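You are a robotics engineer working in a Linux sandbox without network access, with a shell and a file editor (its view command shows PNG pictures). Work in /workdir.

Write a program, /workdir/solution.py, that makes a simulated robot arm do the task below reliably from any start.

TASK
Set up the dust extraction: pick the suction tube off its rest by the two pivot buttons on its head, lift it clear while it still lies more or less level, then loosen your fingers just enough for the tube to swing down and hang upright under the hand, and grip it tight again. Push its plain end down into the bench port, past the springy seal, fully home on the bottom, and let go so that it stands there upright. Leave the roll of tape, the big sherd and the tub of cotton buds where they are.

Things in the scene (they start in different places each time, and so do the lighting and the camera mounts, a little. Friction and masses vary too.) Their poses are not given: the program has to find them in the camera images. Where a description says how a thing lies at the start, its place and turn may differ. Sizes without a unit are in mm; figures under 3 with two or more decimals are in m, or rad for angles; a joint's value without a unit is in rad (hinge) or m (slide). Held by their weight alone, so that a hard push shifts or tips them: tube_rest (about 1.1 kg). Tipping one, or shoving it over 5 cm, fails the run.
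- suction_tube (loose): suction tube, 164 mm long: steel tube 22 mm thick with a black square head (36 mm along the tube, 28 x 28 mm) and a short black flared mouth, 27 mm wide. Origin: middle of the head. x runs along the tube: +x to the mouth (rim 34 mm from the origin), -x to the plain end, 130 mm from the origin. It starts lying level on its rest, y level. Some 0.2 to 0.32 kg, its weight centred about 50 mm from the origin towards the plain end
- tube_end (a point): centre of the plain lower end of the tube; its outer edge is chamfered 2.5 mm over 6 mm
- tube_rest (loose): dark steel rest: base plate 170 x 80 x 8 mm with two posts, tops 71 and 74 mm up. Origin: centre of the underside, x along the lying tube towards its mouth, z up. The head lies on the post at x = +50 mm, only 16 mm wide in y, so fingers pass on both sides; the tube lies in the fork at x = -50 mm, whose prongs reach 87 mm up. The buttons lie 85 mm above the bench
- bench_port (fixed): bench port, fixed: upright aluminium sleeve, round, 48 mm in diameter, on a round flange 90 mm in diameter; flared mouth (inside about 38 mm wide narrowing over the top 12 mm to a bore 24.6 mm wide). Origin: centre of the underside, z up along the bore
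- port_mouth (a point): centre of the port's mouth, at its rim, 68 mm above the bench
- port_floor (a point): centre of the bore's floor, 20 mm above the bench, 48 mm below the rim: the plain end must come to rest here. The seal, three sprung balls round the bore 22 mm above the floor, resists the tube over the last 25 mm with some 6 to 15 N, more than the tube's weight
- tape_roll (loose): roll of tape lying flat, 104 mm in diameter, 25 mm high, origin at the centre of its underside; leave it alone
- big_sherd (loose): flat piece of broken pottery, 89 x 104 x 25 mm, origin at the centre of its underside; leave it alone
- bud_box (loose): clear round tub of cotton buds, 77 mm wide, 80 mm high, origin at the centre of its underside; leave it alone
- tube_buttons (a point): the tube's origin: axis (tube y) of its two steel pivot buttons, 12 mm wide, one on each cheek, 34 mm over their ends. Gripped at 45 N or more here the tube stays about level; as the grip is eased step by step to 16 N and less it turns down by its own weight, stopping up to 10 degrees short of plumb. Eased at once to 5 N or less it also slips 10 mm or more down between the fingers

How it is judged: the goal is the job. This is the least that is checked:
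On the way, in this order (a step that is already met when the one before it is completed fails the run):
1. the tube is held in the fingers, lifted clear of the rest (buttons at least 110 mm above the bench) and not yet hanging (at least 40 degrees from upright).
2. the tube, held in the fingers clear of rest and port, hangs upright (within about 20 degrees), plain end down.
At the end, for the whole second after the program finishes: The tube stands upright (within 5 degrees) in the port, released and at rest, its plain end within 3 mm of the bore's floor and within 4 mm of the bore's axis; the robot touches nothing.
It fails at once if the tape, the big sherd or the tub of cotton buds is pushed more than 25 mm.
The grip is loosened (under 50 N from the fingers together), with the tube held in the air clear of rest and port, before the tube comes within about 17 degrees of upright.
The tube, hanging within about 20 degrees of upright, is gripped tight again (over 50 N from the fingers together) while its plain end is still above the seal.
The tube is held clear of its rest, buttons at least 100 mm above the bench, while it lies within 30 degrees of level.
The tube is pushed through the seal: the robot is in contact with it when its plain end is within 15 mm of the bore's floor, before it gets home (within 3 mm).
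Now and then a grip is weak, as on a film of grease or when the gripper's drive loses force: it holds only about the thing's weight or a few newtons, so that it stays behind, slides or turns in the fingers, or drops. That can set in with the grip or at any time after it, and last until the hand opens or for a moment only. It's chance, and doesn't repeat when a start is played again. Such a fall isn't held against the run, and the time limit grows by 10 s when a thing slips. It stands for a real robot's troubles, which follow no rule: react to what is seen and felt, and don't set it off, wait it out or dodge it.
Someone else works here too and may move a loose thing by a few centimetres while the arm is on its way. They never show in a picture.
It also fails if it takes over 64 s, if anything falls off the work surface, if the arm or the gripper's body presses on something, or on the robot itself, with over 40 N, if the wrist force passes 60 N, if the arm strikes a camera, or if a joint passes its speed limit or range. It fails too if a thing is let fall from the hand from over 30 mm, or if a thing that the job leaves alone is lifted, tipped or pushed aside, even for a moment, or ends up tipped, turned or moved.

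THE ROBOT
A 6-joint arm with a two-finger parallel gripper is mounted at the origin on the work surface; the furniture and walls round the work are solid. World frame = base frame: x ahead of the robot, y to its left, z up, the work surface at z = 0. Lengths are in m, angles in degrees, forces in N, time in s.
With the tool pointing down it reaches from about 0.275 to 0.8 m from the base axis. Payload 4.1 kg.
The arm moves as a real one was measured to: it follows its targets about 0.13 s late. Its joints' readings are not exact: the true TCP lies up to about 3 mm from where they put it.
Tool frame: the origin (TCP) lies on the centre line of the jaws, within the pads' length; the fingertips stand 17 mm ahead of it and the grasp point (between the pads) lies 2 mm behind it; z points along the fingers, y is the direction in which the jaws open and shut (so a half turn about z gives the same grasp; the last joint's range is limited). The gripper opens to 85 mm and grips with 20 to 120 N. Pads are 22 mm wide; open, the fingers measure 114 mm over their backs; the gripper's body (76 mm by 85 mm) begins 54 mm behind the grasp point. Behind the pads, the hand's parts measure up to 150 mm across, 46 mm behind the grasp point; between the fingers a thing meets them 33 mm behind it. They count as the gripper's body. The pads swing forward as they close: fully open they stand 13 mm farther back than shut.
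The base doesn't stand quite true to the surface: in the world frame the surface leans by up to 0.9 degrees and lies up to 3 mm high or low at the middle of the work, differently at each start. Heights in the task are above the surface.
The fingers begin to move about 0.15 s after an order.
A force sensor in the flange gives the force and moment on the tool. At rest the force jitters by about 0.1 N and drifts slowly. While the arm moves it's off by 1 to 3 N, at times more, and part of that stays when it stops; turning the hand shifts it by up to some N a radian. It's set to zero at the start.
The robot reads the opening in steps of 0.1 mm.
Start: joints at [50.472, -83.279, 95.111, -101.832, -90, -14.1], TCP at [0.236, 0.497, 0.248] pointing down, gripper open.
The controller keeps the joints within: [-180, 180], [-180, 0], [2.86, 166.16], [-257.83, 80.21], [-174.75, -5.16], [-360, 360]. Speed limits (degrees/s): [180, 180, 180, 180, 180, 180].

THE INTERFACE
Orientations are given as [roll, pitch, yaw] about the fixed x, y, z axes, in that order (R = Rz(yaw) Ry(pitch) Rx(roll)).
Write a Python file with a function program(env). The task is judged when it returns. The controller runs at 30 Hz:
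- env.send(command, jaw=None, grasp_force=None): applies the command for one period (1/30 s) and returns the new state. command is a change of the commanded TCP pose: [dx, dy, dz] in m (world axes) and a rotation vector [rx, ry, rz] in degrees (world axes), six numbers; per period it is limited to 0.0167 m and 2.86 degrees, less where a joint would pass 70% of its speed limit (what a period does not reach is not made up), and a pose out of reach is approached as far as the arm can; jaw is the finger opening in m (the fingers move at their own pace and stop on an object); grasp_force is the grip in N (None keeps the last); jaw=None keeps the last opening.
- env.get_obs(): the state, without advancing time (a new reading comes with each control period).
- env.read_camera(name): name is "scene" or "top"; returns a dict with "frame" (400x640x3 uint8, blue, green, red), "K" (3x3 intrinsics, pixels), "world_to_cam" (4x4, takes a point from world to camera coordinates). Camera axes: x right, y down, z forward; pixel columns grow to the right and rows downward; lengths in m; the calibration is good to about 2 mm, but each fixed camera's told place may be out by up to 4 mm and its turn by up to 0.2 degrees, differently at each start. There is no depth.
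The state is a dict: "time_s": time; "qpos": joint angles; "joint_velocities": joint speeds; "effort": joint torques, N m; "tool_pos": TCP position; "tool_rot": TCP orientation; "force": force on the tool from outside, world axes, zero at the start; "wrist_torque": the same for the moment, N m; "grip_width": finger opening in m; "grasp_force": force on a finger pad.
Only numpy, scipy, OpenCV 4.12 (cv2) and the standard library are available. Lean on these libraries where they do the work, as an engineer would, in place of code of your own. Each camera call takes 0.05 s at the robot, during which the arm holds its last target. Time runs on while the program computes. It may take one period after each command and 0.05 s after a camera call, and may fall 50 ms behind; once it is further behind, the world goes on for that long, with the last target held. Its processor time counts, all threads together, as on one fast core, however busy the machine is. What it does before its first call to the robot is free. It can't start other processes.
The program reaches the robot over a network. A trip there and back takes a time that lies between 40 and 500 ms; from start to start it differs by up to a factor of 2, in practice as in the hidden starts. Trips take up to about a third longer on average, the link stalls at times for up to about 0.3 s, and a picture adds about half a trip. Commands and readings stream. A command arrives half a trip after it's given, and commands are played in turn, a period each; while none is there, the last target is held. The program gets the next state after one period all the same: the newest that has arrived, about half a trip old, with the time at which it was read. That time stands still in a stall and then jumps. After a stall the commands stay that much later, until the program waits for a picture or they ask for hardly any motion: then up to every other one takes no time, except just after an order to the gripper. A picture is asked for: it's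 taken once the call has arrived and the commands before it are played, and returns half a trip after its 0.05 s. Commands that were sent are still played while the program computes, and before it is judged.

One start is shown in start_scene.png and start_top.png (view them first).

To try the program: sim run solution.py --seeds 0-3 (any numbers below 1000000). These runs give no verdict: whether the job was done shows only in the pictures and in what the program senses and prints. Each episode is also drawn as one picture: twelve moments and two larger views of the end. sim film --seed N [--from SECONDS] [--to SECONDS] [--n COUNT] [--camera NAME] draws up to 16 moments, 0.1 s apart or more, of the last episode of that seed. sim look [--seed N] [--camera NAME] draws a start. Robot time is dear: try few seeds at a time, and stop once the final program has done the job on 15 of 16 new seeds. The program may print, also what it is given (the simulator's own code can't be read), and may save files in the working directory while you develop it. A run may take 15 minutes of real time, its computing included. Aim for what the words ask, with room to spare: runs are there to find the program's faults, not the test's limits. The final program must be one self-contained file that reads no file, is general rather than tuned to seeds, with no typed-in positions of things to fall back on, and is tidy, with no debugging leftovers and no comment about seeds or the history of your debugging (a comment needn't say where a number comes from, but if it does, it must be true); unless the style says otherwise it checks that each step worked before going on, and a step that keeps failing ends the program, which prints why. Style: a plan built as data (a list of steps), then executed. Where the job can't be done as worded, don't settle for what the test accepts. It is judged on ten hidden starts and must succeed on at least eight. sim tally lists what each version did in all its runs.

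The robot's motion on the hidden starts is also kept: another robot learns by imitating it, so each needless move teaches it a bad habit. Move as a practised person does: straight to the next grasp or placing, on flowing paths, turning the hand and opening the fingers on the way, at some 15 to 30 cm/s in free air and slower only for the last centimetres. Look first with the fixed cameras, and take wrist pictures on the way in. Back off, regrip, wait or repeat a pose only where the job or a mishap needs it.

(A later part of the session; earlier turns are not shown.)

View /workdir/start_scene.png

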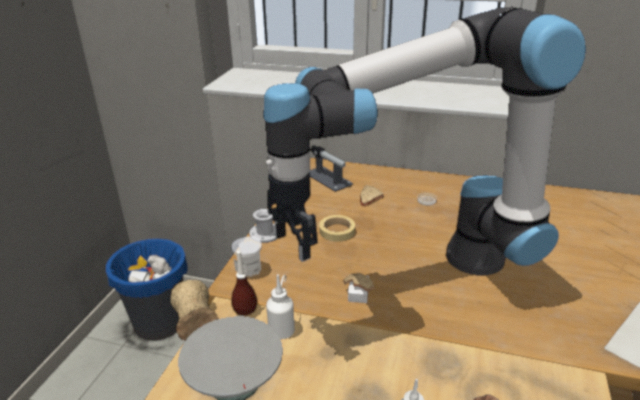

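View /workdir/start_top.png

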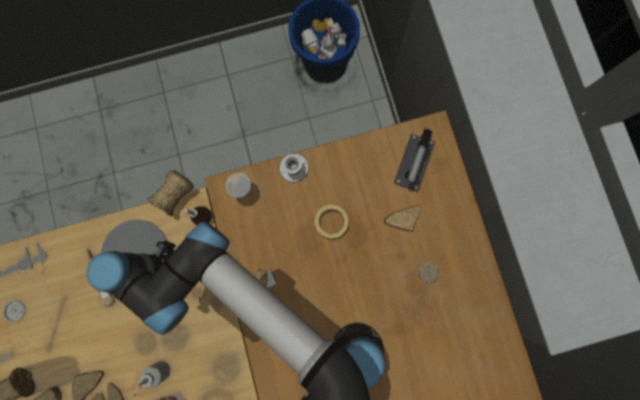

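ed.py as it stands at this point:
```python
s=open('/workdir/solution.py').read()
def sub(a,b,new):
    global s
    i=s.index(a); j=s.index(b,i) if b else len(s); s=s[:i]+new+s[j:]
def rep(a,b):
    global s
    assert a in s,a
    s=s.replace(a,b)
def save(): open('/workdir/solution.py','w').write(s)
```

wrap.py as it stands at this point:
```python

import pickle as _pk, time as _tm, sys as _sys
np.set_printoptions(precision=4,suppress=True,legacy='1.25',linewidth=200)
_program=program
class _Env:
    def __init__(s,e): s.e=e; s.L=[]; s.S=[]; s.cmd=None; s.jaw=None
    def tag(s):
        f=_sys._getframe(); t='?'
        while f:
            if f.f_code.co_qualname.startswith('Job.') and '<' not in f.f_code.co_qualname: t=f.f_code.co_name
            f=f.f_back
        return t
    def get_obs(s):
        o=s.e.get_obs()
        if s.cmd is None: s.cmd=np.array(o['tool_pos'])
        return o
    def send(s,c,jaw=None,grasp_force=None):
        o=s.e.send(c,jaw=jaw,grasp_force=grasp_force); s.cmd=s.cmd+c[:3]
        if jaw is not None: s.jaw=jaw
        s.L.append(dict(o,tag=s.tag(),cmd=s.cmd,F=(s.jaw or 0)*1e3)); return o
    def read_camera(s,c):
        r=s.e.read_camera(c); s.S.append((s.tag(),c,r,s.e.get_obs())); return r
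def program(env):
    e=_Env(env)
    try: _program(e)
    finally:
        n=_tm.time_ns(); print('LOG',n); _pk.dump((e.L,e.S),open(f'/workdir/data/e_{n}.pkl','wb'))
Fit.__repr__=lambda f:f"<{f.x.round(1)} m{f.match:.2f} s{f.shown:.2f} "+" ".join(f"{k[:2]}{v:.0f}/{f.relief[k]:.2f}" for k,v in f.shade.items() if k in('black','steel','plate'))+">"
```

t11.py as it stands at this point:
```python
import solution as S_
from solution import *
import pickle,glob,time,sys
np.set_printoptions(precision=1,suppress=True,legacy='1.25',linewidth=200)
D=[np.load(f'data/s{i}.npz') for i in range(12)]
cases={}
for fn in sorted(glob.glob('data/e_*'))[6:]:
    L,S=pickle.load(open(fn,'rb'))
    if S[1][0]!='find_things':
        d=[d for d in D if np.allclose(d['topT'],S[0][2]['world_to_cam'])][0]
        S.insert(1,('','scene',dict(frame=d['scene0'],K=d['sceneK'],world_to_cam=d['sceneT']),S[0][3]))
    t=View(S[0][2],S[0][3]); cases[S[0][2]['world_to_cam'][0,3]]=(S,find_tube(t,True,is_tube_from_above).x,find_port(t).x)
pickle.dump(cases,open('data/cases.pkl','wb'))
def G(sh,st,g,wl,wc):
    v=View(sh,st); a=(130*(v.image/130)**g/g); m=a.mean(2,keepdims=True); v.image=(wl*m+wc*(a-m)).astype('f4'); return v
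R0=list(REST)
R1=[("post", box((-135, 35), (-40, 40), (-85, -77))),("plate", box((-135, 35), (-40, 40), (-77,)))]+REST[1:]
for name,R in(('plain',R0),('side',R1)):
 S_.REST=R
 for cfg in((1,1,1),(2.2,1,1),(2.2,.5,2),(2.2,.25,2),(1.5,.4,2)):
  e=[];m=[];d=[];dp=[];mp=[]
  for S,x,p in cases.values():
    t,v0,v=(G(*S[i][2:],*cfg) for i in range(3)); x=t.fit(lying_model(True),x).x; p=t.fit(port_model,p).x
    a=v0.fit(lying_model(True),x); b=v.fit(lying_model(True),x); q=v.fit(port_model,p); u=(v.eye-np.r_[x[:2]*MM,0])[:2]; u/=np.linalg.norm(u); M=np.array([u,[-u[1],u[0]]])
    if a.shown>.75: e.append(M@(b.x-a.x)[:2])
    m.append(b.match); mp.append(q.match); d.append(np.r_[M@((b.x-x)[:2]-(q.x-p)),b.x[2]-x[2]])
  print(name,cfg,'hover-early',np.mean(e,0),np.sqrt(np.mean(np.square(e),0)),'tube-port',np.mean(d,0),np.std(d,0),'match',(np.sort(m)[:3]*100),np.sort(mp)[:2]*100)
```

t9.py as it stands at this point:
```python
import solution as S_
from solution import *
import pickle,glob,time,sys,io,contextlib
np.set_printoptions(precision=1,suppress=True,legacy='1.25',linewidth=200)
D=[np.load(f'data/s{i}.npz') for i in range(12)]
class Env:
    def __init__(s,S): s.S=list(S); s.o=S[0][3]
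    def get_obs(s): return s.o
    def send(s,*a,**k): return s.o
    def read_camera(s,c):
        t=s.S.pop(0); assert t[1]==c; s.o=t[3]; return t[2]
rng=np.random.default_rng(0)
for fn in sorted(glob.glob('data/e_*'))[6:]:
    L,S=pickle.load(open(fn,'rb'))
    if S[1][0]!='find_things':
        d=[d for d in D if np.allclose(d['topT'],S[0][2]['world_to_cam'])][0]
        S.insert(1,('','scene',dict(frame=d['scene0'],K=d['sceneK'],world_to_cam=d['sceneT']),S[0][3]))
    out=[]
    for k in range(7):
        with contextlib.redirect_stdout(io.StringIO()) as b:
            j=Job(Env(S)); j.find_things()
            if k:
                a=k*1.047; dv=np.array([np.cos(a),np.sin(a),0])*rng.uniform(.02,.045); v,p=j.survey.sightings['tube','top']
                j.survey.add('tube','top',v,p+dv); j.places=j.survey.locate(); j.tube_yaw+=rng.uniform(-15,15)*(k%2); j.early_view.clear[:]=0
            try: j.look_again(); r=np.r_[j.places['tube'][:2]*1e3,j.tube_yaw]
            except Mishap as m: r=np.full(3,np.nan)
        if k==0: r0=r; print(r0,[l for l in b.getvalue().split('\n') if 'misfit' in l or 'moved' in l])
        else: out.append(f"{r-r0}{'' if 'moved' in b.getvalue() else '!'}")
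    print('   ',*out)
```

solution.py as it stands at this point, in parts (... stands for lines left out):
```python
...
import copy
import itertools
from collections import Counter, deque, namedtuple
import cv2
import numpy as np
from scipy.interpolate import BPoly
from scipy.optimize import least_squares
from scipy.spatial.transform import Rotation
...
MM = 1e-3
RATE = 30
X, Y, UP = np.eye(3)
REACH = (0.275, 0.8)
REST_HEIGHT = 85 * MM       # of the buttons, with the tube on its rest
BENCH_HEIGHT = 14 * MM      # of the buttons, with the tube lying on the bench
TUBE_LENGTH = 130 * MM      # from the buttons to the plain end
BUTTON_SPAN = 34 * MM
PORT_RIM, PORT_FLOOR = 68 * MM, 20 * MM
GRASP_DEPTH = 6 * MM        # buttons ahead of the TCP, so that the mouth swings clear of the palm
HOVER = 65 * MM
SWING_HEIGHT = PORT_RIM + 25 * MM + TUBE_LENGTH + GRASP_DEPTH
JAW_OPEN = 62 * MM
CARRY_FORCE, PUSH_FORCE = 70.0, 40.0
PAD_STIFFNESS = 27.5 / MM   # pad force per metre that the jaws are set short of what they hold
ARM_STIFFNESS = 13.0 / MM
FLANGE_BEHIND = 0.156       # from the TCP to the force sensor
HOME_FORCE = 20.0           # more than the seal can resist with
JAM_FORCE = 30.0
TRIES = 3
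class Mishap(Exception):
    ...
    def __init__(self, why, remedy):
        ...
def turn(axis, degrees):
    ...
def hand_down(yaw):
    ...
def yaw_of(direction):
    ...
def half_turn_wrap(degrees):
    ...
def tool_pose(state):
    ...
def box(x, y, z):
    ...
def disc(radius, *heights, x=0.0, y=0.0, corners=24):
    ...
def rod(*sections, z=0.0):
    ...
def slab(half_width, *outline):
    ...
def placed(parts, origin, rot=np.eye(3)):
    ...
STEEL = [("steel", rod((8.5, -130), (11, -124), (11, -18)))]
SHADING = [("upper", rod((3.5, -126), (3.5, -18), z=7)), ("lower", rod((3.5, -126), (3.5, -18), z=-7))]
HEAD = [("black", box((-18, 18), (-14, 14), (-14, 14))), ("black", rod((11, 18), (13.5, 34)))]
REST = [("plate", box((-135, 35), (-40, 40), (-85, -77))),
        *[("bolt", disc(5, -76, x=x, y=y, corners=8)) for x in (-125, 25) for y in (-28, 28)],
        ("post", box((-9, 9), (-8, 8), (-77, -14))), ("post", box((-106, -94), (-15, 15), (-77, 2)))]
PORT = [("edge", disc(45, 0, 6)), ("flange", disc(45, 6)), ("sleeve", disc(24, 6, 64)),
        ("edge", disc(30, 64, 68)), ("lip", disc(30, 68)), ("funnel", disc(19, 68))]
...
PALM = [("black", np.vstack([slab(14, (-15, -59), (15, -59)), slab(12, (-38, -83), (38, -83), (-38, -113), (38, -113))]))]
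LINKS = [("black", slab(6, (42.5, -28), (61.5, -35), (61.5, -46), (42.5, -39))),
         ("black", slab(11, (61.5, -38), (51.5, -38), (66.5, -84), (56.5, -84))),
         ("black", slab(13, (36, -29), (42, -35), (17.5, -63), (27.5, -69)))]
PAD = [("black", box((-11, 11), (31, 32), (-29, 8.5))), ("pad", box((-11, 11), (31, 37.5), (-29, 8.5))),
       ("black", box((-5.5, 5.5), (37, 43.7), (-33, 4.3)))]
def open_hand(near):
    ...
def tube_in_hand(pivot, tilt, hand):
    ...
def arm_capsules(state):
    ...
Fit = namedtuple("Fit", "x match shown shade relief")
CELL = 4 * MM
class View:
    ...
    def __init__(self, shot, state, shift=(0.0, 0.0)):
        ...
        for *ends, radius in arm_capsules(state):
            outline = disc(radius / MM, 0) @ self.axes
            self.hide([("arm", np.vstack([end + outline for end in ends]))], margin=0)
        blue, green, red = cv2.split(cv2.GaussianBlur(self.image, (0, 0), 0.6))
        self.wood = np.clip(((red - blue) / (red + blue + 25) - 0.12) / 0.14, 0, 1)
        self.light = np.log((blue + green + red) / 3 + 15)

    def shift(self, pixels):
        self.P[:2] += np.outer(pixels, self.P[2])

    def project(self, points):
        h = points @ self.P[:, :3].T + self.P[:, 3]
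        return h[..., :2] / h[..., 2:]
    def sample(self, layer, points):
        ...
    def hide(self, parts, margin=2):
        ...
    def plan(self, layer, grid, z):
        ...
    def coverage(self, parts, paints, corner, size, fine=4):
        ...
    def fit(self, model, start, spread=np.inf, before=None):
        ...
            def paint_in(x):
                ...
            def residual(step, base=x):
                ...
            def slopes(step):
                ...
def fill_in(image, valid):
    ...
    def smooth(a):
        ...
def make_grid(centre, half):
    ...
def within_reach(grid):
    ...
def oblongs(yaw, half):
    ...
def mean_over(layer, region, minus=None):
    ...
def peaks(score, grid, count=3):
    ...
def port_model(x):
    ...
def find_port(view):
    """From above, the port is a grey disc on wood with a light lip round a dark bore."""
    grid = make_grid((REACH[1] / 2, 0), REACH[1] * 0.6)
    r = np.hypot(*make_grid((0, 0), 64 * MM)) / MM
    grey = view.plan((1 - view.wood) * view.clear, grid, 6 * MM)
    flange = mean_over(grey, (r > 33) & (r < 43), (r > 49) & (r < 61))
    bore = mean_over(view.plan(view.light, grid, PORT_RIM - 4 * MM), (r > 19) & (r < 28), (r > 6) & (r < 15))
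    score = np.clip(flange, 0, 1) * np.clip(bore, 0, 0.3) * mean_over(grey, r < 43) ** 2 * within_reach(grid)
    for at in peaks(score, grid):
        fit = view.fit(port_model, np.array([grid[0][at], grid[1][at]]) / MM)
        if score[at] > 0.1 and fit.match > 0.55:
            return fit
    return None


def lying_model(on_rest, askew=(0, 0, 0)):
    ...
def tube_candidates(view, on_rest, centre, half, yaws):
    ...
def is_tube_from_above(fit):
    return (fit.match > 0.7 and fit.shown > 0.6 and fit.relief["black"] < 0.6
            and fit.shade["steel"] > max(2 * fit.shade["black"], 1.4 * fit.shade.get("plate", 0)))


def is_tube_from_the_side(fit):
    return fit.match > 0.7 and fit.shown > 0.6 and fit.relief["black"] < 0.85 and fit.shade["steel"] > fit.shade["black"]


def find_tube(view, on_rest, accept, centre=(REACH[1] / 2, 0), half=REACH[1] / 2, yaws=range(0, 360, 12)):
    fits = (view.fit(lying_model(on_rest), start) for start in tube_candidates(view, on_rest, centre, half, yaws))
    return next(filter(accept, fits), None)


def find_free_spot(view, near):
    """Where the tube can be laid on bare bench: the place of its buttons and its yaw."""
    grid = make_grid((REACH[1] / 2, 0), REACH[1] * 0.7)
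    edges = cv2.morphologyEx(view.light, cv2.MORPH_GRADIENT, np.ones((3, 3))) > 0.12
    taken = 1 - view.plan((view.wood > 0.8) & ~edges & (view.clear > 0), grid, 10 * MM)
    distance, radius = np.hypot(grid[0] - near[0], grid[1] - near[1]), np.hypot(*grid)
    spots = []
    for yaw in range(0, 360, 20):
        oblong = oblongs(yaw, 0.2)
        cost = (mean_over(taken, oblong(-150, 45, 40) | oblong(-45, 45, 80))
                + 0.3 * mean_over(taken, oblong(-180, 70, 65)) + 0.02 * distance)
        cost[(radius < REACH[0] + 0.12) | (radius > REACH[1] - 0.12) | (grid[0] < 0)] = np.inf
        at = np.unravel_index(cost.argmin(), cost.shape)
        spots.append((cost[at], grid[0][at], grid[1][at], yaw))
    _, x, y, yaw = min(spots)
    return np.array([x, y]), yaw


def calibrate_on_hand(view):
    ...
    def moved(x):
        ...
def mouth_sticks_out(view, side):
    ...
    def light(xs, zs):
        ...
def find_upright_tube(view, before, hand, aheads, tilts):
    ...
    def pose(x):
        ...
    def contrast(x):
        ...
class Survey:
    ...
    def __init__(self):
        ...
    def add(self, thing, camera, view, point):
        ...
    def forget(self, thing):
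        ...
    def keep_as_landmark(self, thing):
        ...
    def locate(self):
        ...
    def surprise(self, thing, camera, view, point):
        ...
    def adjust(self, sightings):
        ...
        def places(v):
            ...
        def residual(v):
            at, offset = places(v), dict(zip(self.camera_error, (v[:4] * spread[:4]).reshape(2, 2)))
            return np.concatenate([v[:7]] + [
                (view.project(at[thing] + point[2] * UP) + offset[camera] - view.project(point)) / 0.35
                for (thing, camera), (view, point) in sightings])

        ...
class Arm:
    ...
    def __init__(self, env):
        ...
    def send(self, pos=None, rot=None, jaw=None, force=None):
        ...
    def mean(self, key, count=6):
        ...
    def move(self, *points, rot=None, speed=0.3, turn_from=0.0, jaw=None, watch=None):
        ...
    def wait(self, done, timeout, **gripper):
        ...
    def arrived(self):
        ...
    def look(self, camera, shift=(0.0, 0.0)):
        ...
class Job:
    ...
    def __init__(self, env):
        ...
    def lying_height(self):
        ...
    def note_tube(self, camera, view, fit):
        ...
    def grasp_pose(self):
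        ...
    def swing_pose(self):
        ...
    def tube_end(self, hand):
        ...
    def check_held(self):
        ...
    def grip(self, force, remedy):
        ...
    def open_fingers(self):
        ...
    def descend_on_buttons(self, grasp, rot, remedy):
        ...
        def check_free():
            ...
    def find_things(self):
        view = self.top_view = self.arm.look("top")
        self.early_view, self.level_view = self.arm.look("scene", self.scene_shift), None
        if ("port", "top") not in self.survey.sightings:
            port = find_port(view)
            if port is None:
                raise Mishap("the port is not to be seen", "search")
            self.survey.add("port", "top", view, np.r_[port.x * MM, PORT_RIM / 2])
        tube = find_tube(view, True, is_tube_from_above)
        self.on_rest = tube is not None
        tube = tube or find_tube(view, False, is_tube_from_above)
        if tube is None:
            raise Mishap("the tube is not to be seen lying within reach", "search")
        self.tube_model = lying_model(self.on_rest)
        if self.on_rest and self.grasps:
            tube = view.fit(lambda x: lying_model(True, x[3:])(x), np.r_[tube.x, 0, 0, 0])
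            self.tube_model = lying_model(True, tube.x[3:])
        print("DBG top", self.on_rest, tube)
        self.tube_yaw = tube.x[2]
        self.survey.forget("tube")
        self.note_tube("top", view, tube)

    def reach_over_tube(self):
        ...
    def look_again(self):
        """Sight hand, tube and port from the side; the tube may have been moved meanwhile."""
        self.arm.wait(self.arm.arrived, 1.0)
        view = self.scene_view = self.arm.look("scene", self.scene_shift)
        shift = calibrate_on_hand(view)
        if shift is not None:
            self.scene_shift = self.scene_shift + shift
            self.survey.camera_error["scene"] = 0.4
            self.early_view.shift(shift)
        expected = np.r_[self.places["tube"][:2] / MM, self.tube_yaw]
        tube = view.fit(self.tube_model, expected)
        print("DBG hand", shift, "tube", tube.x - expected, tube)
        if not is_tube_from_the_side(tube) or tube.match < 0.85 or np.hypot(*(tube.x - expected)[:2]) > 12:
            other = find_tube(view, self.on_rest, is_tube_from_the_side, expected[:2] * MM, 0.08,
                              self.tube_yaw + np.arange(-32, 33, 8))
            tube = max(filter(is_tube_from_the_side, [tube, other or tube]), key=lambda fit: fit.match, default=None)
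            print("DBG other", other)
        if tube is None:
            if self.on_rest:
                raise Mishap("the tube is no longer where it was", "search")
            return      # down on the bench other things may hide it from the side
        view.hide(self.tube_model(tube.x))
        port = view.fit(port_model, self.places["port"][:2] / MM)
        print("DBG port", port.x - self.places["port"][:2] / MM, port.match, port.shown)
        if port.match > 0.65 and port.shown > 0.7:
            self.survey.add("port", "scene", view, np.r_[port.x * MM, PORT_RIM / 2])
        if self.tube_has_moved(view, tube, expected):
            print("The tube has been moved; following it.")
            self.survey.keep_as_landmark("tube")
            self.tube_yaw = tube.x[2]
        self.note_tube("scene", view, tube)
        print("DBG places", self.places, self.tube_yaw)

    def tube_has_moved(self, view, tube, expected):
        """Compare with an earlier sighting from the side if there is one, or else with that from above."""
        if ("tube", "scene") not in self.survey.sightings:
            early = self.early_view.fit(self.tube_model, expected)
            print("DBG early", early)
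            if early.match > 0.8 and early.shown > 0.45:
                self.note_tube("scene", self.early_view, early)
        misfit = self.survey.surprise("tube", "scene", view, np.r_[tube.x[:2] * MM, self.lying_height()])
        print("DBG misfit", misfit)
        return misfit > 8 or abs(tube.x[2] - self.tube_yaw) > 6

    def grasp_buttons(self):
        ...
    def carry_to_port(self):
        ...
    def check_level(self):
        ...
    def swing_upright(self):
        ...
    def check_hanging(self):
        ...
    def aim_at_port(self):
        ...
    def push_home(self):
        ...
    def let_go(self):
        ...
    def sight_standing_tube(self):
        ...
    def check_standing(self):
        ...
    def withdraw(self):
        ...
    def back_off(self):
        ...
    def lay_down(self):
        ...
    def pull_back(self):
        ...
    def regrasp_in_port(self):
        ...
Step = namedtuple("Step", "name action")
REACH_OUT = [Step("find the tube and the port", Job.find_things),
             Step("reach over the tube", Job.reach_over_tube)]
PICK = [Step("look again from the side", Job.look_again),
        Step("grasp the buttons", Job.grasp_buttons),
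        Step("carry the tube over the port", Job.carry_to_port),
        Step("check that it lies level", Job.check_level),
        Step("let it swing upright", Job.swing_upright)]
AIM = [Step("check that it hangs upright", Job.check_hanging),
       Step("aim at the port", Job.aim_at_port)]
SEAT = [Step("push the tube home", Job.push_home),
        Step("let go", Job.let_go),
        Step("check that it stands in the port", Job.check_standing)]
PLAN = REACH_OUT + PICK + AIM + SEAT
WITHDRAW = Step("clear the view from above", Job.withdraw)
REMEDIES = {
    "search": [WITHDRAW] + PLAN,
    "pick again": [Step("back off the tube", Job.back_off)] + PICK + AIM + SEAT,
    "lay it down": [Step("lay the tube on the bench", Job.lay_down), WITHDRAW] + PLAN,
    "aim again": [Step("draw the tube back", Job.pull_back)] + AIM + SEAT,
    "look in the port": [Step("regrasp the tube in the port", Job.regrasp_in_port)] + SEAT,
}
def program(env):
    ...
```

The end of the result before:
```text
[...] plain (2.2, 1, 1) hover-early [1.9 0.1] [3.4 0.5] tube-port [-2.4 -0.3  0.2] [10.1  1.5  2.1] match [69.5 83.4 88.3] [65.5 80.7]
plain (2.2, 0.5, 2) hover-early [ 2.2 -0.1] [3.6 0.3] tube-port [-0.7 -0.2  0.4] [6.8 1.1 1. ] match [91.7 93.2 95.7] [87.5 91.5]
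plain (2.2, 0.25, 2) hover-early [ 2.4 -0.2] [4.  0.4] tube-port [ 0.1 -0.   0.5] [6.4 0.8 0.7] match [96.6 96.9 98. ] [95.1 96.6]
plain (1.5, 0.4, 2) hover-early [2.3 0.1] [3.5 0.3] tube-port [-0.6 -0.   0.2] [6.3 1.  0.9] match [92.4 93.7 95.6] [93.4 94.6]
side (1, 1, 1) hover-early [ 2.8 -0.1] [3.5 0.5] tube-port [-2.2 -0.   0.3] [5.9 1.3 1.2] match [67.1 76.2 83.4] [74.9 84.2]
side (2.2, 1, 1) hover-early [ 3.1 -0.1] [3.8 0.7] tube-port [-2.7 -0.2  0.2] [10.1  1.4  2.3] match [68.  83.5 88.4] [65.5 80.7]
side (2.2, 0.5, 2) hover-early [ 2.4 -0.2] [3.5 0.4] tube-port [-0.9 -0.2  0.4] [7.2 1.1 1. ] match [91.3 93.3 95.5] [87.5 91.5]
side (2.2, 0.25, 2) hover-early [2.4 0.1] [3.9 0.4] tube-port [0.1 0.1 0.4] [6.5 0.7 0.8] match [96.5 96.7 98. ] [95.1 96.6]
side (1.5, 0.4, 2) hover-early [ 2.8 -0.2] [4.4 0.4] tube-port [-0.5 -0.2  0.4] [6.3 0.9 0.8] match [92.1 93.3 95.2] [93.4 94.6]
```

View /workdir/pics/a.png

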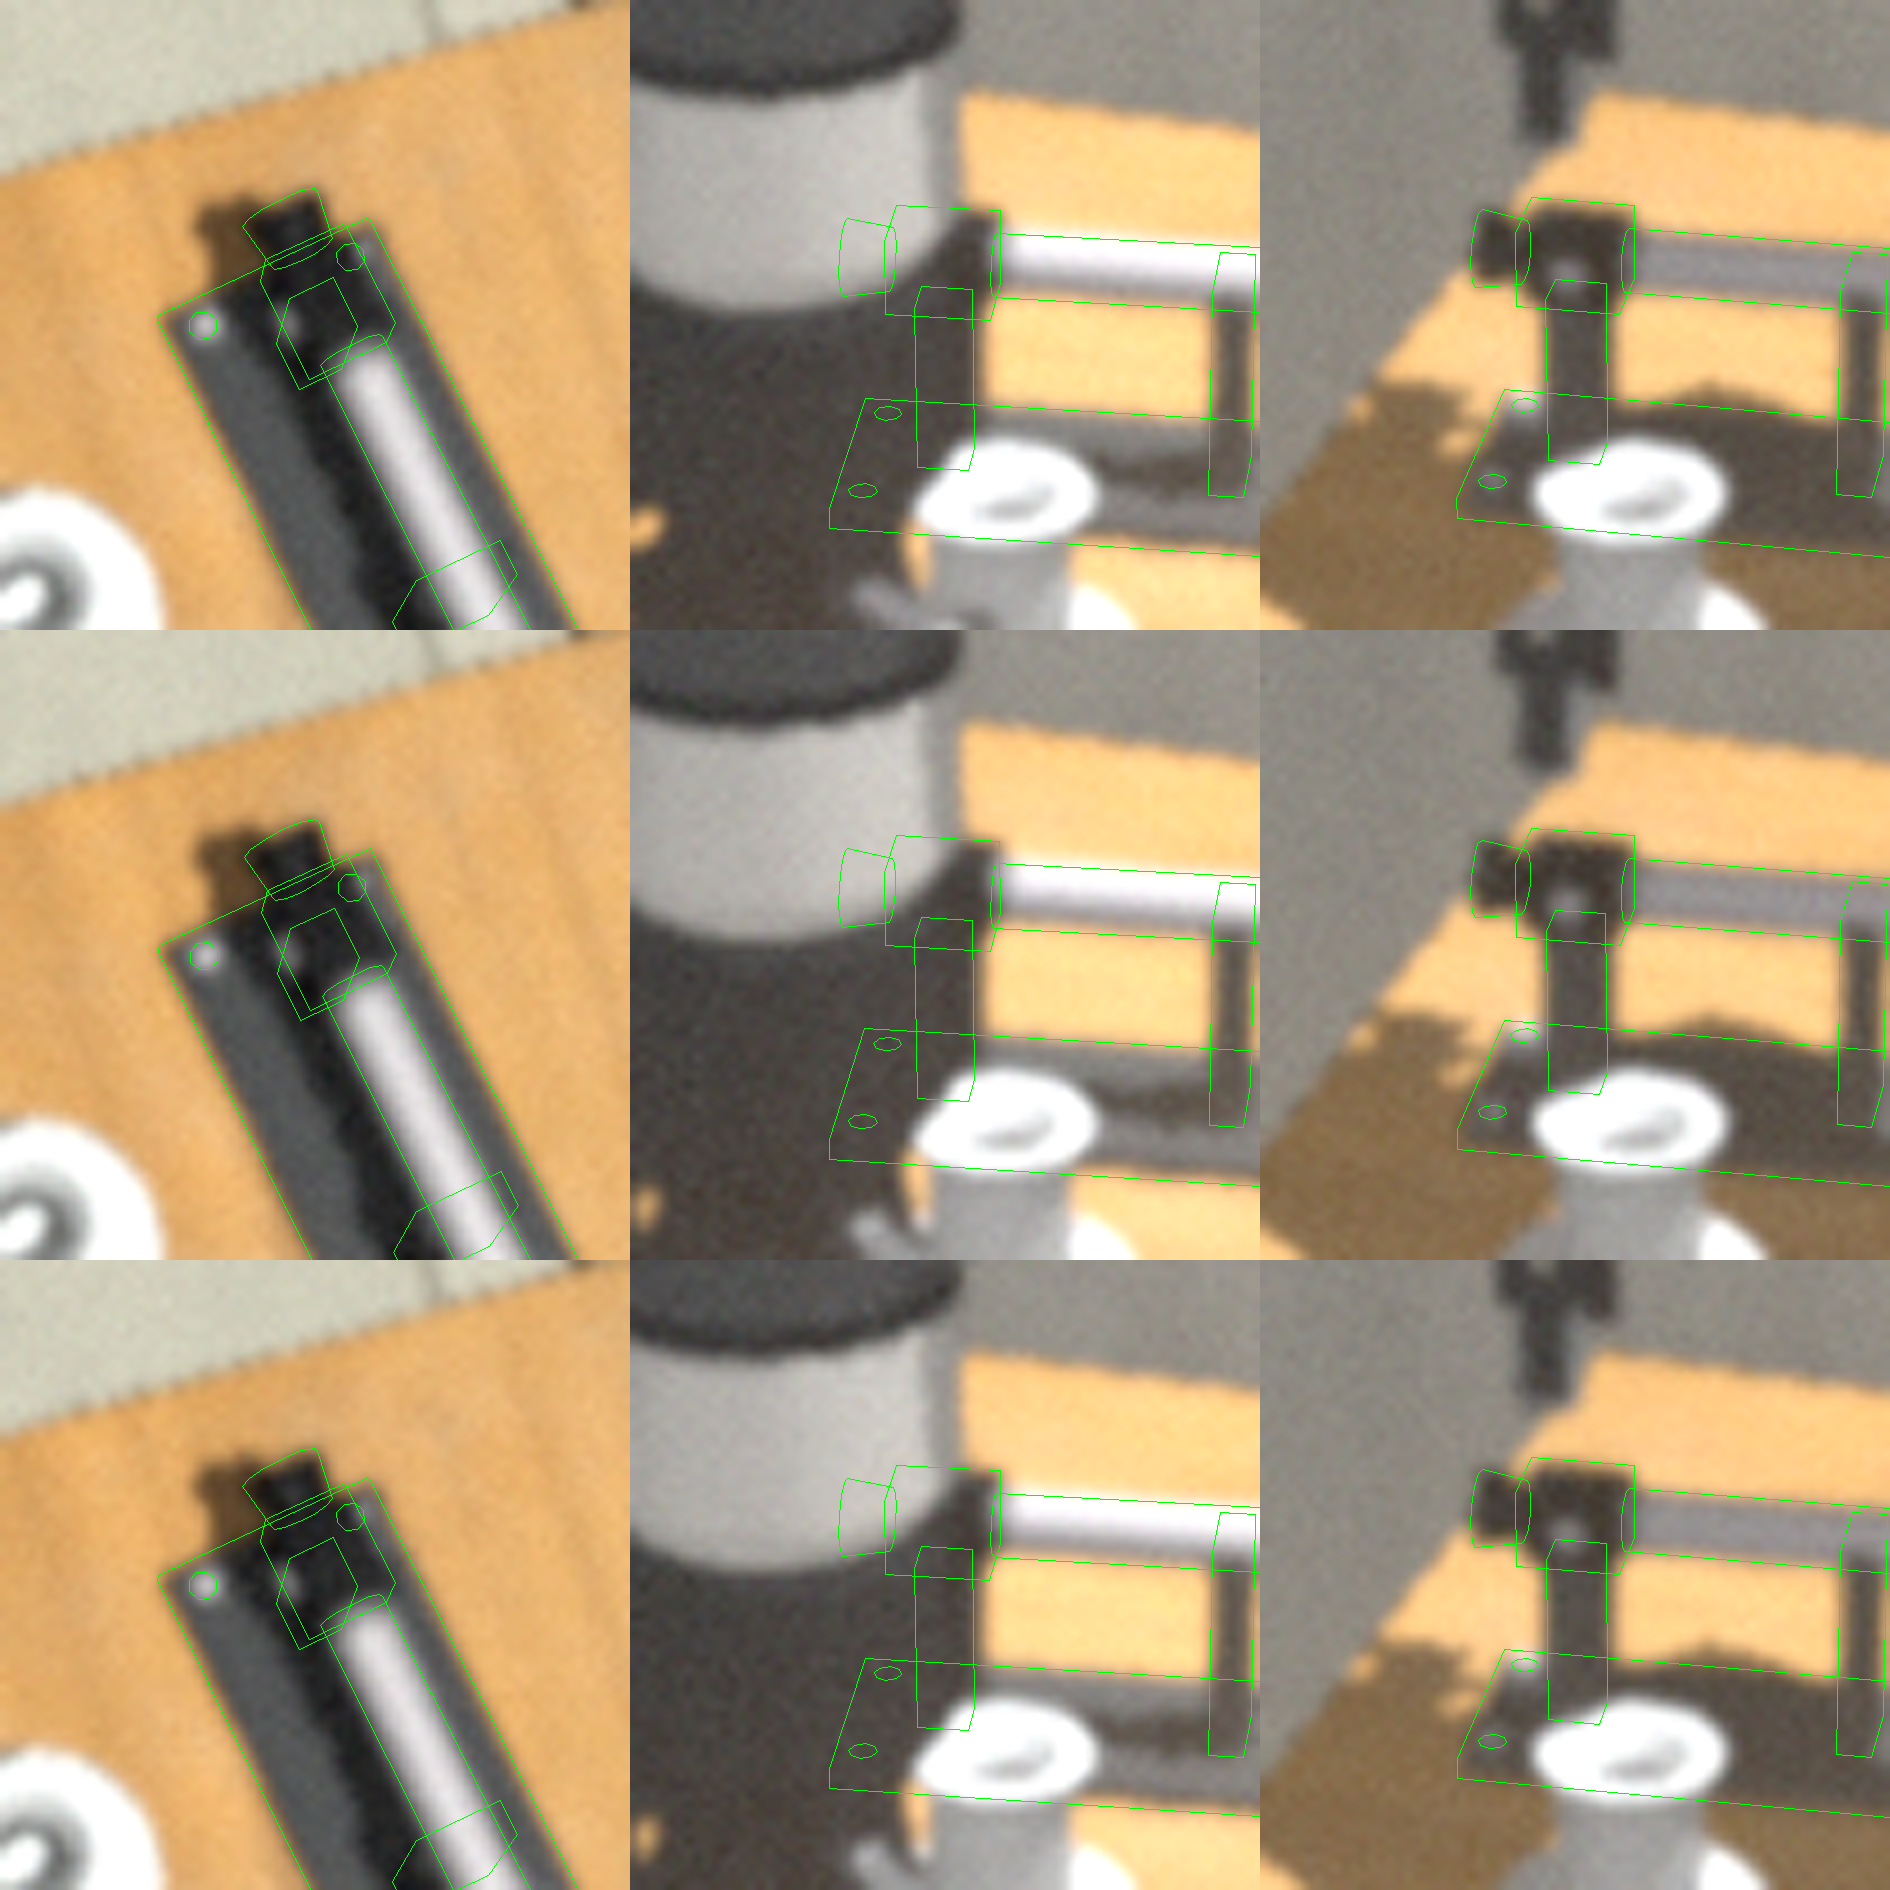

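```bash
cd /workdir; python3 - <<'E'
from ed import *
rep('''    def shift(self, pixels):''','''    def for_bench(self, hidden_by=()):
        """A copy for fitting grey things on the wood: colour counts for more, and shadows for less."""
        view, grey = copy.copy(self), self.image.mean(2, keepdims=True)
        view.image, view.clear = 0.4 * grey + 2 * (self.image - grey), self.clear.copy()
        view.hide(hidden_by)
        return view

    def shift(self, pixels):''')
rep('''        view = self.top_view = self.arm.look("top")''','''        view = self.top_view = self.arm.look("top").for_bench()''')
sub("def find_tube(","def find_free_spot",'''def find_tube(view, on_rest):
    """The lying tube, anywhere within reach, in a picture from above."""
    starts = tube_candidates(view, on_rest, (REACH[1] / 2, 0), REACH[1] / 2, range(0, 360, 12))
    return next(filter(is_tube_from_above, (view.fit(lying_model(on_rest), start) for start in starts)), None)


def find_tube_again(view, on_rest, model, expected):
    """The lying tube, within some centimetres of its expected pose, in a picture from the side."""
    fits = [view.fit(model, expected)]
    for start in tube_candidates(view, on_rest, expected[:2] * MM, 0.08, expected[2] + np.arange(-32, 33, 8)):
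        if np.hypot(*(start - fits[0].x)[:2]) < 12 and is_tube_from_the_side(fits[0]):
            break
        fits.append(view.fit(model, start))
    print("DBG fits", fits)
    return max(filter(is_tube_from_the_side, fits), key=lambda fit: fit.match, default=None)


''')
rep("find_tube(view, True, is_tube_from_above)","find_tube(view, True)"); rep("find_tube(view, False, is_tube_from_above)","find_tube(view, False)")
sub('''        tube = view.fit(self.tube_model, expected)''','''        if tube is None:
            if self.on_rest''','''        port_in_front = np.linalg.norm(self.places["port"] - view.eye) < np.linalg.norm(self.places["tube"] - view.eye)
        in_the_way = placed(PORT, self.places["port"]) if port_in_front else []
        tube = find_tube_again(view.for_bench(in_the_way), self.on_rest, self.tube_model, expected)
        print("DBG hand", shift, "tube", tube and tube.x - expected)
''')
rep('''        view.hide(self.tube_model(tube.x))
        port = view.fit(port_model, self.places["port"][:2] / MM)''','''        port = view.for_bench([] if port_in_front else self.tube_model(tube.x)).fit(port_model, self.places["port"][:2] / MM)''')
rep("port.match > 0.65 and","port.match > 0.75 and")
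rep("self.tube_has_moved(view, tube, expected)","self.tube_has_moved(view, tube, expected, in_the_way)")
rep("def tube_has_moved(self, view, tube, expected)","def tube_has_moved(self, view, tube, expected, in_the_way)")
rep("self.early_view.fit(","self.early_view.for_bench(in_the_way).fit(")
rep("early.match > 0.8 and early.shown > 0.45","early.match > 0.85 and early.shown > 0.45")
rep('''view.project(point)) / 0.35''','''view.project(point)) / (0.3, 0.5)''')
rep('''fit.match > 0.7 and fit.shown > 0.6 and fit.relief["black"] < 0.85 and fit.shade["steel"] > fit.shade["black"]''','''(fit.match > 0.75 and fit.shown > 0.5
            and fit.relief["black"] < 0.95 and fit.shade["steel"] > fit.shade["black"])''')
rep("(fit.match > 0.7 and fit.shown > 0.6 and fit.relief","(fit.match > 0.8 and fit.shown > 0.6 and fit.relief")
rep("fit.match > 0.55","fit.match > 0.7")
save()
E
cat > t9.py <<'E'
import solution as S_
from solution import *
import pickle,glob,time,sys,io,contextlib
np.set_printoptions(precision=1,suppress=True,legacy='1.25',linewidth=200)
Fit.__repr__=lambda f:f"<{f.x.round(1)} m{f.match:.2f} s{f.shown:.2f} "+" ".join(f"{k[:2]}{v:.0f}/{f.relief[k]:.2f}" for k,v in f.shade.items() if k in('black','steel','plate'))+">"
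class Env:
    def __init__(s,S): s.S=list(S); s.o=S[0][3]
    def get_obs(s): return s.o
    def send(s,*a,**k): return s.o
    def read_camera(s,c):
        t=s.S.pop(0); assert t[1]==c; s.o=t[3]; return t[2]
rng=np.random.default_rng(0)
for S,_,_ in pickle.load(open('data/cases.pkl','rb')).values():
    out=[]
    for k in range(7):
        with contextlib.redirect_stdout(io.StringIO()) as b:
            j=Job(Env(S)); j.find_things()
            if k:
                a=k*1.047; dv=np.array([np.cos(a),np.sin(a),0])*rng.uniform(.02,.05); v,p=j.survey.sightings['tube','top']
                j.survey.add('tube','top',v,p+dv); j.places=j.survey.locate(); j.tube_yaw+=rng.uniform(-15,15)*(k%2); j.early_view.clear[:]=0
            t=time.time()
            try: j.look_again(); r=np.r_[j.places['tube'][:2]*1e3,j.tube_yaw]
            except Mishap as m: r=np.full(3,np.nan)
        if k==0: r0=r; print(r0,round(time.time()-t,2),*[l[4:90] for l in b.getvalue().split('\n') if 'misfit' in l or 'moved' in l or 'fits' in l or 'port ' in l])
        else: out.append(f"{r-r0}{'' if 'moved' in b.getvalue() else '!'}")
    print('   ',*out)
E
OMP_NUM_THREADS=1 python3 t9.py
```

```text
[ 656.8 -207.3   17.4] 0.18 fits [<[ 650.9 -198.5   19.4] m0.97 s1.00 pl18/0.43 st31/0.85 bl13/0.36>] port [-0.7  5.8] 0.9855461406671746 1.0 misfit 2.2640352504125008
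    [-5.1  6.7  2. ] [-11.3  17.6   0. ]! [-4.9  6.8  2.1] [-5.   7.2  2.1] [-5.   6.6  1.7] [-6.9  7.2  2.5]
[552.6  22.8 296.5] 0.15 fits [<[551.8  23.2 297. ] m0.97 s1.00 pl24/0.51 st58/1.27 bl28/0.61>] port [-5.   2.3] 0.9678225347886626 1.0 misfit 0.13023518586803906
    [ 0.6 -1.2  0.4] [ 0.9 -1.1  0.5] [ 0.5 -1.   0.3] [ 0.8 -1.   0.5] [ 0.8 -1.3  0.4] [ 0.8 -1.1  0.4]
[ 507.  -162.8   53. ] 0.17 fits [<[ 508.6 -164.7   53.3] m0.97 s1.00 pl33/0.60 st54/1.17 bl16/0.31>] port [ 1.9 -1.3] 0.9705514202596082 1.0 misfit 0.0016596566519072598
    [ 1.  -1.   0.3] [ 1.9 -2.1 -0.5] [ 0.9 -1.   0.3] [ 1.1 -1.4  0.3] [ 1.1 -1.2  0.3] [ 1.1 -1.4  0.2]
[581.3  96.3 315.4] 0.15 fits [<[583.3  93.4 315.9] m0.96 s1.00 pl36/0.66 st67/1.77 bl35/0.77>] port [-2.5  1.4] 0.9797444820121568 1.0 misfit 1.2717666788281492
    [ 2.3 -3.8  0.2] [ 2.5 -3.9  0.2] [ 2.7 -3.5  0.5] [ 2.5 -3.8  0.2] [ 2.6 -3.5  0.5] [  9.9 -11.4   0.1]
[ 530.1 -247.1  323.6] 0.2 fits [<[ 525.3 -239.   321.7] m0.95 s1.00 pl27/0.49 st47/1.04 bl29/0.79>] port [ 3.6 -0.7] 0.9709741936025378 1.0 misfit 3.0551247605007243
    [-5.6  9.2 -1.8] [-5.9  9.  -2. ] [-5.   9.5 -1.3] [-6.6  9.3 -2.3] [-5.   8.1 -1.8] [-4.9  8.  -1.9]
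[ 561.6 -191.5  306.1] 0.17 fits [<[ 558.5 -186.9  306.5] m0.98 s1.00 pl26/0.48 st43/0.66 bl25/0.54>] port [ 2.2 -4.8] 0.9725483129909426 1.0 misfit 1.566680400278949
    [-4.   6.3  0.4] [-11.6  18.7   0. ]! [-4.4  2.8 14.5] [-3.5  1.2 14.1] [-3.8  6.   0.4] [-3.9  6.2  0.4]
[588.6 131.4 348.5] 0.19 fits [<[588.  132.6 349.8] m0.98 s1.00 pl29/0.52 st50/0.80 bl23/0.52>] port [-2.8  3.2] 0.98101497265735 1.0 misfit 0.7521967405861368
    [0.7 0.4 1.5] [0.4 0.3 1.5] [ 0.5 -0.1  1.1] [0.2 0.6 1.6] [0.2 0.7 1.6] [0.6 0.4 1.4]
[597.1 130.6 321.2] 0.21 fits [<[600.3 127.4 321.9] m0.97 s1.00 pl34/0.64 st68/1.42 bl26/0.65>] port [ 8.2 -4.6] 0.989920394955828 1.0 misfit 0.19244170548766126
    [ 1.3 -0.8  0.9] [ 0.9 -1.3  0.5] [ 1.1 -0.7  0.9] [ 0.8 -1.5  0.4] [ 1.1 -0.7  0.9] [ 1.2 -0.6  1. ]
[572.1 240.5  26.3] 0.15 fits [<[572.6 240.   25.6] m0.94 s0.99 pl31/0.59 st51/0.96 bl21/0.52>] port [0.6 0.5] 0.9898070888947151 1.0 misfit 0.10865340232323611
    [ 0.8 -1.5 -1.4] [ 1.3 -2.  -1.8] [ 0.9 -1.4 -1.3] [ 0.9 -1.2 -1.2] [ 0.8 -1.1 -1.2] [ 0.5 -1.1 -1.1]
[533.1  42.7 315.5] 0.24 fits [<[532.9  45.  315.7] m0.97 s1.00 pl26/0.62 st61/1.48 bl29/0.64>, <[532.7  45.  3 port [3.4 4.7] 0.9494794851891016 1.0 misfit 0.8186527478741823
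    [-0.1  0.8  0.1] [-0.3  1.1  0.1] [-0.2  1.   0.1] [-0.2  1.1  0.1] [-0.2  1.1  0.1] [-0.2  1.   0.2]
[ 539.3 -194.8   -4.2] 0.22 fits [<[ 539.1 -194.9   -3.5] m0.98 s1.00 pl29/0.45 st46/0.86 bl20/0.38>] port [-5.3  1.4] 0.9744252644773579 1.0 misfit 0.008736320506379291
    [ 1.4 -2.3  0.3] [ 1.  -1.3  0.9] [ 1.1 -1.4  0.6] [ 0.1 -1.   0.4] [ 0.9 -1.1  0.7] [ 1.3 -2.2  0.3]
[602.3 100.3 328. ] 0.14 fits [<[602.8 100.  328. ] m0.97 s1.00 pl28/0.65 st41/0.81 bl29/0.67>] port [-1.8  3.5] 0.9825567239340793 1.0 misfit 0.3231934688143547
    [ 1.5 -1.7 -0.1] [ 1.4 -1.2  0.1] [ 1.5 -1.3  0.2] [ 1.9 -1.8  0. ] [ 1.7 -1.8 -0. ] [ 1.5 -1.8 -0.1]
[586.2   5.3 332.7] 0.2 fits [<[584.9   7.2 332.4] m0.98 s1.00 pl22/0.46 st44/0.75 bl19/0.41>] port [-1.5  1.9] 0.9779618650371689 1.0 misfit 0.07557582544636887
    [-0.7  1.4 -0. ] [-1.5  1.3 -0.3] [-0.5  1.1 -0.1] [-0.8  0.5 -0.5] [-0.4  1.1 -0.1] [-0.4  1.  -0.1]
[ 538.4 -241.6  334. ] 0.21 fits [<[ 541.2 -245.4  334.6] m0.97 s1.00 pl28/0.61 st46/1.05 bl21/0.60>] port [-0.7 -0.9] 0.9777528428166534 1.0 misfit 0.9676785175285008
    [ 3.  -3.9  0.7] [ 2.8 -3.6  0.6] [ 5.5 -1.   3.1] [ 2.9 -3.9  0.5] [ 3.6 -4.1  1.1] [ 3.2 -4.   0.7]
[561.7 -31.1  23.9] 0.2 fits [<[563.6 -34.2  23.8] m0.97 s0.78 pl26/0.56 st42/0.71 bl22/0.41>] port [ 1.8 -4.3] 0.9536102396554328 1.0 misfit 0.4332730654972611
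    [ 0.4 -0.7 -0. ] [ -0.4   0.4 -40.5] [ 0.4 -0.8 -0.1] [ 0.8 -1.2 -0.3] [ 0.6 -0.4 -0.1] [ 0.5 -1.  -0.2]
[583.5 168.9 318.3] 0.2 fits [<[586.5 166.2 320. ] m0.93 s1.00 pl28/0.59 st51/0.91 bl24/0.67>] port [-3.7  8.9] 0.9835756775796268 1.0 misfit 2.809153500512185
    [ 20.3 -17.    2.5] [ 4.8 -5.   1.7] [ 5.1 -5.3  1.6] [ 19.1 -15.5   2.7] [ 21.4 -17.5   2.7] [ 22.1 -18.1   2.7]
[599.9 111.  347.9] 0.2 fits [<[601.3 109.7 349.1] m0.98 s1.00 pl26/0.47 st43/0.74 bl20/0.43>] port [1.4 1.8] 0.986463550540633 1.0 misfit 0.2974590050985504
    [ 1.7 -2.   1. ] [ 1.7 -1.9  1. ] [ 1.9 -2.1  1.1] [ 1.8 -2.   1. ] [ 2.1 -2.   1.2] [ 2.2 -1.5  1.5]
[ 626.1 -221.1  323.8] 0.19 fits [<[ 628.1 -223.2  323.2] m0.99 s1.00 pl21/0.39 st39/0.93 bl18/0.51>] port [3.7 3.7] 0.9833456701890252 1.0 misfit 0.11389460060525947
    [ 2.  -3.6 -0.6] [ 2.3 -3.6 -0.6] [ 3.5 -3.6 -0. ] [ 2.8 -3.8 -0.3] [ 2.4 -3.8 -0.6] [ 1.8 -3.6 -0.6]
```

```bash
cd /workdir; sed "s/        else: out.append(/        elif np.abs(r-r0).max()>11.9: print('   BAD',dv*1e3,[l for l in b.getvalue().split('\\\\n') if 'fits' in l])\n        else: out.append(/" t9.py > t9b.py; OMP_NUM_THREADS=1 python3 t9b.py | grep BAD
```

```text
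   BAD [-10.6  18.4   0. ] ['DBG fits [<[ 650.5 -197.6   19.8] m0.97 s1.00 pl18/0.42 st31/0.85 bl13/0.36>]']
   BAD [-11.4  19.7   0. ] ['DBG fits [<[ 558.5 -187.   306.4] m0.98 s1.00 pl26/0.48 st43/0.66 bl25/0.53>]']
   BAD [-29.   0.   0.] ['DBG fits [<[ 558.2 -190.4  320.6] m0.89 s1.00 pl25/0.51 st65/1.10 bl25/0.58>]']
   BAD [-13.  -22.5   0. ] ['DBG fits [<[ 559.  -192.   320.2] m0.89 s1.00 pl25/0.52 st66/1.11 bl25/0.57>]']
   BAD [-15.2  26.3   0. ] ['DBG fits [<[562.8 -32.9 -16.6] m0.90 s0.64 pl29/0.82 st59/1.33 bl23/0.45>]']
   BAD [22.9 39.7  0. ] ['DBG fits [<[654.6 185.8 315.9] m0.47 s1.00 pl33/0.83 st35/1.01 bl35/1.00>, <[586.8 165.9 320. ] m0.93 s1.00 pl28/0.59 st51/0.91 bl24/0.67>, <[602.  154.2 320.8] m0.94 s1.00 pl25/0.59 st54/1.03 bl23/0.64>, <[586.1 166.5 320.1] m0.93 s1.00 pl28/0.59 st50/0.90 bl24/0.67>]']
   BAD [-16.  -27.6   0. ] ['DBG fits [<[576.4 157.7 328.5] m0.44 s1.00 pl24/0.62 st65/1.09 bl28/0.77>, <[586.6 166.1 320.1] m0.93 s1.00 pl28/0.59 st51/0.91 bl24/0.67>, <[600.8 155.6 321. ] m0.94 s1.00 pl26/0.59 st53/1.02 bl23/0.64>, <[586.2 166.4 320.1] m0.93 s1.00 pl28/0.59 st50/0.90 bl24/0.67>]']
   BAD [ 18.4 -31.9   0. ] ['DBG fits [<[603.1 153.6 321. ] m0.93 s1.00 pl25/0.59 st53/1.04 bl23/0.65>, <[586.7 165.5 319.8] m0.93 s1.00 pl28/0.59 st51/0.91 bl24/0.66>]']
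   BAD [25.8 -0.   0. ] ['DBG fits [<[603.8 153.1 321. ] m0.94 s1.00 pl25/0.59 st53/1.04 bl23/0.65>, <[585.6 166.4 319.6] m0.93 s1.00 pl28/0.60 st50/0.91 bl24/0.67>]']
```

```bash
cd /workdir; python3 - <<'E'
from ed import *
sub("def find_tube_again","def find_free_spot",'''def find_tube_again(view, on_rest, model, expected):
    """The lying tube near its expected pose in a picture from the side; None if missing or in doubt."""
    fit = view.fit(model, expected)
    print("DBG fit", fit)
    if is_tube_from_the_side(fit) and fit.match > 0.9 and (np.abs(fit.x - expected) < (12, 12, 4)).all():
        return fit
    starts = tube_candidates(view, on_rest, expected[:2] * MM, 0.08, expected[2] + np.arange(-32, 33, 8))
    fits = list(filter(is_tube_from_the_side, [fit, *(view.fit(model, start) for start in starts)]))
    print("DBG fits", fits)
    best = max(fits, key=lambda fit: fit.match, default=None)
    rivals = [fit for fit in fits if fit.match > best.match - 0.015 and np.abs(fit.x - best.x).max() > 8]
    return None if rivals else best


''')
save()
E
OMP_NUM_THREADS=1 python3 t9b.py | grep -v fits | grep -e BAD -e nan
cat > fault.py <<'E'

_send=_Env.send
def _fsend(s,c,jaw=None,grasp_force=None):
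    t=s.tag(); n=sum(l['tag']==t for l in s.L)
    if not hasattr(s,'f'): s.f=None
    if s.f is None and t==FT[0] and n>=FT[1]: s.f=0; print('FAULT')
    if s.f is not None and s.f<=FT[3]:
        jaw=FT[2] if s.f<FT[3] else 0.0
        if FT[2]=='ease' and s.f<FT[3]: jaw=.034-max(40*.9**s.f,5)/27500
        s.f+=1
    return _send(s,c,jaw,grasp_force)
_Env.send=_fsend
E
mk(){ (cat solution.py wrap.py; echo "FT=$2"; cat fault.py) > $1.py; }
mk fA "('carry_to_port',34,.045,9)"; mk fB "('carry_to_port',18,'ease',28)"; mk fC "('aim_at_port',8,.042,8)"; mk fD "('carry_to_port',0,.042,7)"
for a in "fA 9" "fB 14" "fC 13" "fD 17"; do set -- $a; sim run $1.py --seeds $2 | grep -v -e printed -e 'DBG port' -e 'DBG early' -e misfit -e onset; done
```

```text
   BAD [-10.6  18.4   0. ] []
    [nan nan nan]! [nan nan nan]! [ 5.1 -5.3  1.6] [nan nan nan]! [nan nan nan]! [nan nan nan]!
seed 9: ran (34.55 s, 3.26 s of it while the program computed)
  peaks (forces smoothed over 0.04 s; joint_speed as a share of its limit): {'wrist_N': 5.91, 'joint_speed': 0.25}
    DBG top True <[ 541.6 -194.3   -4.2] m0.99 s1.00 pl22/0.45 st57/1.19 bl13/0.28>
    DBG fit <[ 539.  -194.1   -3.1] m0.98 s1.00 pl29/0.46 st46/0.86 bl20/0.37>
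    DBG hand [0.7076 0.985 ] tube [-2.6002  0.1146  1.1101]
    DBG places {'port': array([ 0.5268,  0.1647, -0.0009]), 'tube': array([ 0.5395, -0.1948, -0.0003])} -4.246406161081406
    FAULT
    Could not carry the tube over the port: the tube slipped out of the hand.
    DBG top False <[520.5  90.7  33.4] m0.96 s1.00 st56/1.17 bl19/0.37>
    DBG fit <[515.7  91.3  31.2] m0.96 s0.87 st54/0.92 bl16/0.24>
    DBG hand [-0.5836 -0.0917] tube [-2.1271  1.1235 -2.1359]
    DBG places {'port': array([ 0.525 ,  0.1642, -0.0009]), 'tube': array([ 0.5172,  0.0898, -0.0009])} 33.350100081379765
    Could not grasp the buttons: the fingers missed the buttons.
    DBG top False <[521.5  88.9  32.6] m0.96 s1.00 st56/1.18 bl19/0.39>
    DBG fit <[517.4  89.3  30. ] m0.96 s0.84 st53/0.92 bl16/0.25>
    DBG hand [0.0178 0.0331] tube [-0.0573  1.5389 -2.5466]
    DBG places {'port': array([ 0.5252,  0.1642, -0.0008]), 'tube': array([ 0.5186,  0.088 , -0.0007])} 32.593571036187434
    Could not grasp the buttons: the fingers missed the buttons.
    DBG top False <[522.4  86.9  31.5] m0.96 s1.00 st56/1.17 bl19/0.38>
    DBG fit <[518.3  88.1  29.3] m0.96 s0.84 st52/0.89 bl16/0.24>
    DBG hand [-0.03   -0.0582] tube [-0.1614  2.3934 -2.1752]
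    DBG places {'port': array([ 0.525 ,  0.1643, -0.0009]), 'tube': array([ 0.5197,  0.0863, -0.0009])} 31.468305157785778
    Could not grasp the buttons: the fingers missed the buttons.
    Giving up.
    LOG 1799215066840887449
seed 9 drawn, picture: /workdir/pics/film_48_9.png
1 run
seed 14: ran (32.11 s, 1.69 s of it while the program computed)
  peaks (forces smoothed over 0.04 s; joint_speed as a share of its limit): {'wrist_N': 28.33, 'joint_speed': 0.56}
    DBG top True <[562.2 -29.7  23.9] m0.99 s1.00 pl21/0.43 st57/1.13 bl13/0.29>
    DBG fit <[563.  -33.5  24.1] m0.97 s0.78 pl26/0.56 st41/0.71 bl22/0.41>
    DBG hand [-1.1735  0.2378] tube [ 0.8525 -3.8983  0.2407]
    DBG places {'port': array([0.4735, 0.0666, 0.001 ]), 'tube': array([ 0.5615, -0.031 ,  0.001 ])} 23.87374676918848
    FAULT
    DBG mouth -0.1529603
    Could not check that it lies level: the tube turned in the fingers before its time.
    DBG top False <[409.5 221.1 161.8] m0.98 s1.00 st56/1.14 bl11/0.23>
    DBG fit <[407.2 220.8 162.1] m0.94 s1.00 st54/1.07 bl21/0.64>
    DBG hand [-0.4177 -0.357 ] tube [-2.0432  1.0563  0.3255]
    DBG places {'port': array([0.4732, 0.0671, 0.0006]), 'tube': array([0.4079, 0.2203, 0.0001])} 161.79231937812415
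    DBG mouth -0.61556196
    DBG upright <[-1.2 11.3 -4.9] m0.99 s0.52 st104/0.76 bl-119/-0.84> 47.329155
    DBG home -0.0009998582194988594 22.580324889422577 [ 0.0022 -0.0018  0.019 ]
    DBG upright <[ 0.8  2.8 -0. ] m0.98 s0.59 st104/0.87 bl55/0.40> 4.6593966
    The tube stands in the port.
    LOG 1799215100466546750
seed 14 drawn, picture: /workdir/pics/film_49_14.png
1 run
seed 13: ran (28.04 s, 1.06 s of it while the program computed)
  peaks (forces smoothed over 0.04 s; joint_speed as a share of its limit): {'wrist_N': 24.7, 'joint_speed': 0.44}
    DBG top True <[586.4   4.6 332.7] m0.99 s1.00 pl27/0.60 st57/1.24 bl19/0.41>
    DBG fit <[584.9   7.6 332.7] m0.98 s1.00 pl22/0.46 st44/0.74 bl19/0.41>
    DBG hand [ 1.2671 -0.8561] tube [-1.5838  2.9153 -0.0383]
    DBG places {'port': array([ 0.5554,  0.2034, -0.0006]), 'tube': array([ 0.5864,  0.0053, -0.0008])} 332.6938310618409
    Could not carry the tube over the port: the tube slipped out of the hand.
    DBG fit <[585.5   6.9 332.5] m0.98 s1.00 pl22/0.46 st44/0.75 bl19/0.41>
    DBG hand [ 0.0093 -0.0097] tube [-0.8534  1.58   -0.165 ]
    DBG places {'port': array([ 0.5554,  0.2034, -0.0005]), 'tube': array([ 0.5865,  0.0053, -0.0006])} 332.6938310618409
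    Could not carry the tube over the port: the tube slipped out of the hand.
    DBG fit <[585.3   6.7 332.5] m0.97 s1.00 pl21/0.46 st44/0.75 bl19/0.42>
    DBG hand [0. 0.] tube [-1.2022  1.386  -0.2123]
    DBG places {'port': array([ 0.5553,  0.2033, -0.0005]), 'tube': array([ 0.5863,  0.0052, -0.0006])} 332.6938310618409
    DBG mouth -1.0825214
    DBG upright <[-0.5  6.4 -4.8] m0.60 s0.50 st91/1.04 bl-32/-0.36> 3.5182834
    FAULT
    Could not push the tube home: the tube slipped out of the hand.
    DBG upright <[-1.5  0.5  1.2] m0.90 s0.60 st89/1.03 bl33/0.38> 1.9314779
    DBG home -0.000465420414570851 20.37161806396585 [-0.0003 -0.0006  0.0195]
    DBG upright <[-1.   0.9 -0.6] m0.91 s0.57 st92/1.06 bl32/0.36> 1.8993598
    The tube stands in the port.
    LOG 1799215139209873131
seed 13 drawn, picture: /workdir/pics/film_50_13.png
1 run
seed 17: ran (19.42 s, 0.88 s of it while the program computed)
  peaks (forces smoothed over 0.04 s; joint_speed as a share of its limit): {'wrist_N': 30.67, 'joint_speed': 0.38}
    DBG top True <[598.2 110.2 347.9] m0.99 s1.00 pl20/0.51 st44/1.10 bl15/0.34>
    DBG fit <[602.  109.6 349. ] m0.98 s1.00 pl26/0.47 st43/0.73 bl20/0.43>
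    DBG hand [-1.4977 -0.4552] tube [ 3.8107 -0.6638  1.0662]
    DBG places {'port': array([ 0.4523, -0.1607, -0.0002]), 'tube': array([0.6003, 0.1111, 0.0006])} 347.92020410259323
    FAULT
    Could not carry the tube over the port: the tube slipped out of the hand.
    DBG fit <[601.9 109.9 349.2] m0.98 s1.00 pl26/0.47 st42/0.73 bl19/0.42>
    DBG hand [0. 0.] tube [ 1.6645 -1.1272  1.2805]
    DBG places {'port': array([ 0.4523, -0.1607, -0.0001]), 'tube': array([0.6004, 0.1112, 0.0005])} 347.92020410259323
    DBG mouth -1.1237864
    DBG upright <[-3.   7.7  4. ] m0.93 s0.50 st114/0.94 bl-39/-0.33> 9.793403
    DBG home -0.002573643905697306 21.979992342495336 [ 0.0011 -0.0019  0.0174]
    DBG upright <[ 0.6  3.3 -0.9] m0.94 s0.57 st122/1.05 bl39/0.34> 25.895996
    The tube stands in the port.
    LOG 1799215158047015755
seed 17 drawn, picture: /workdir/pics/film_51_17.png
1 run
```

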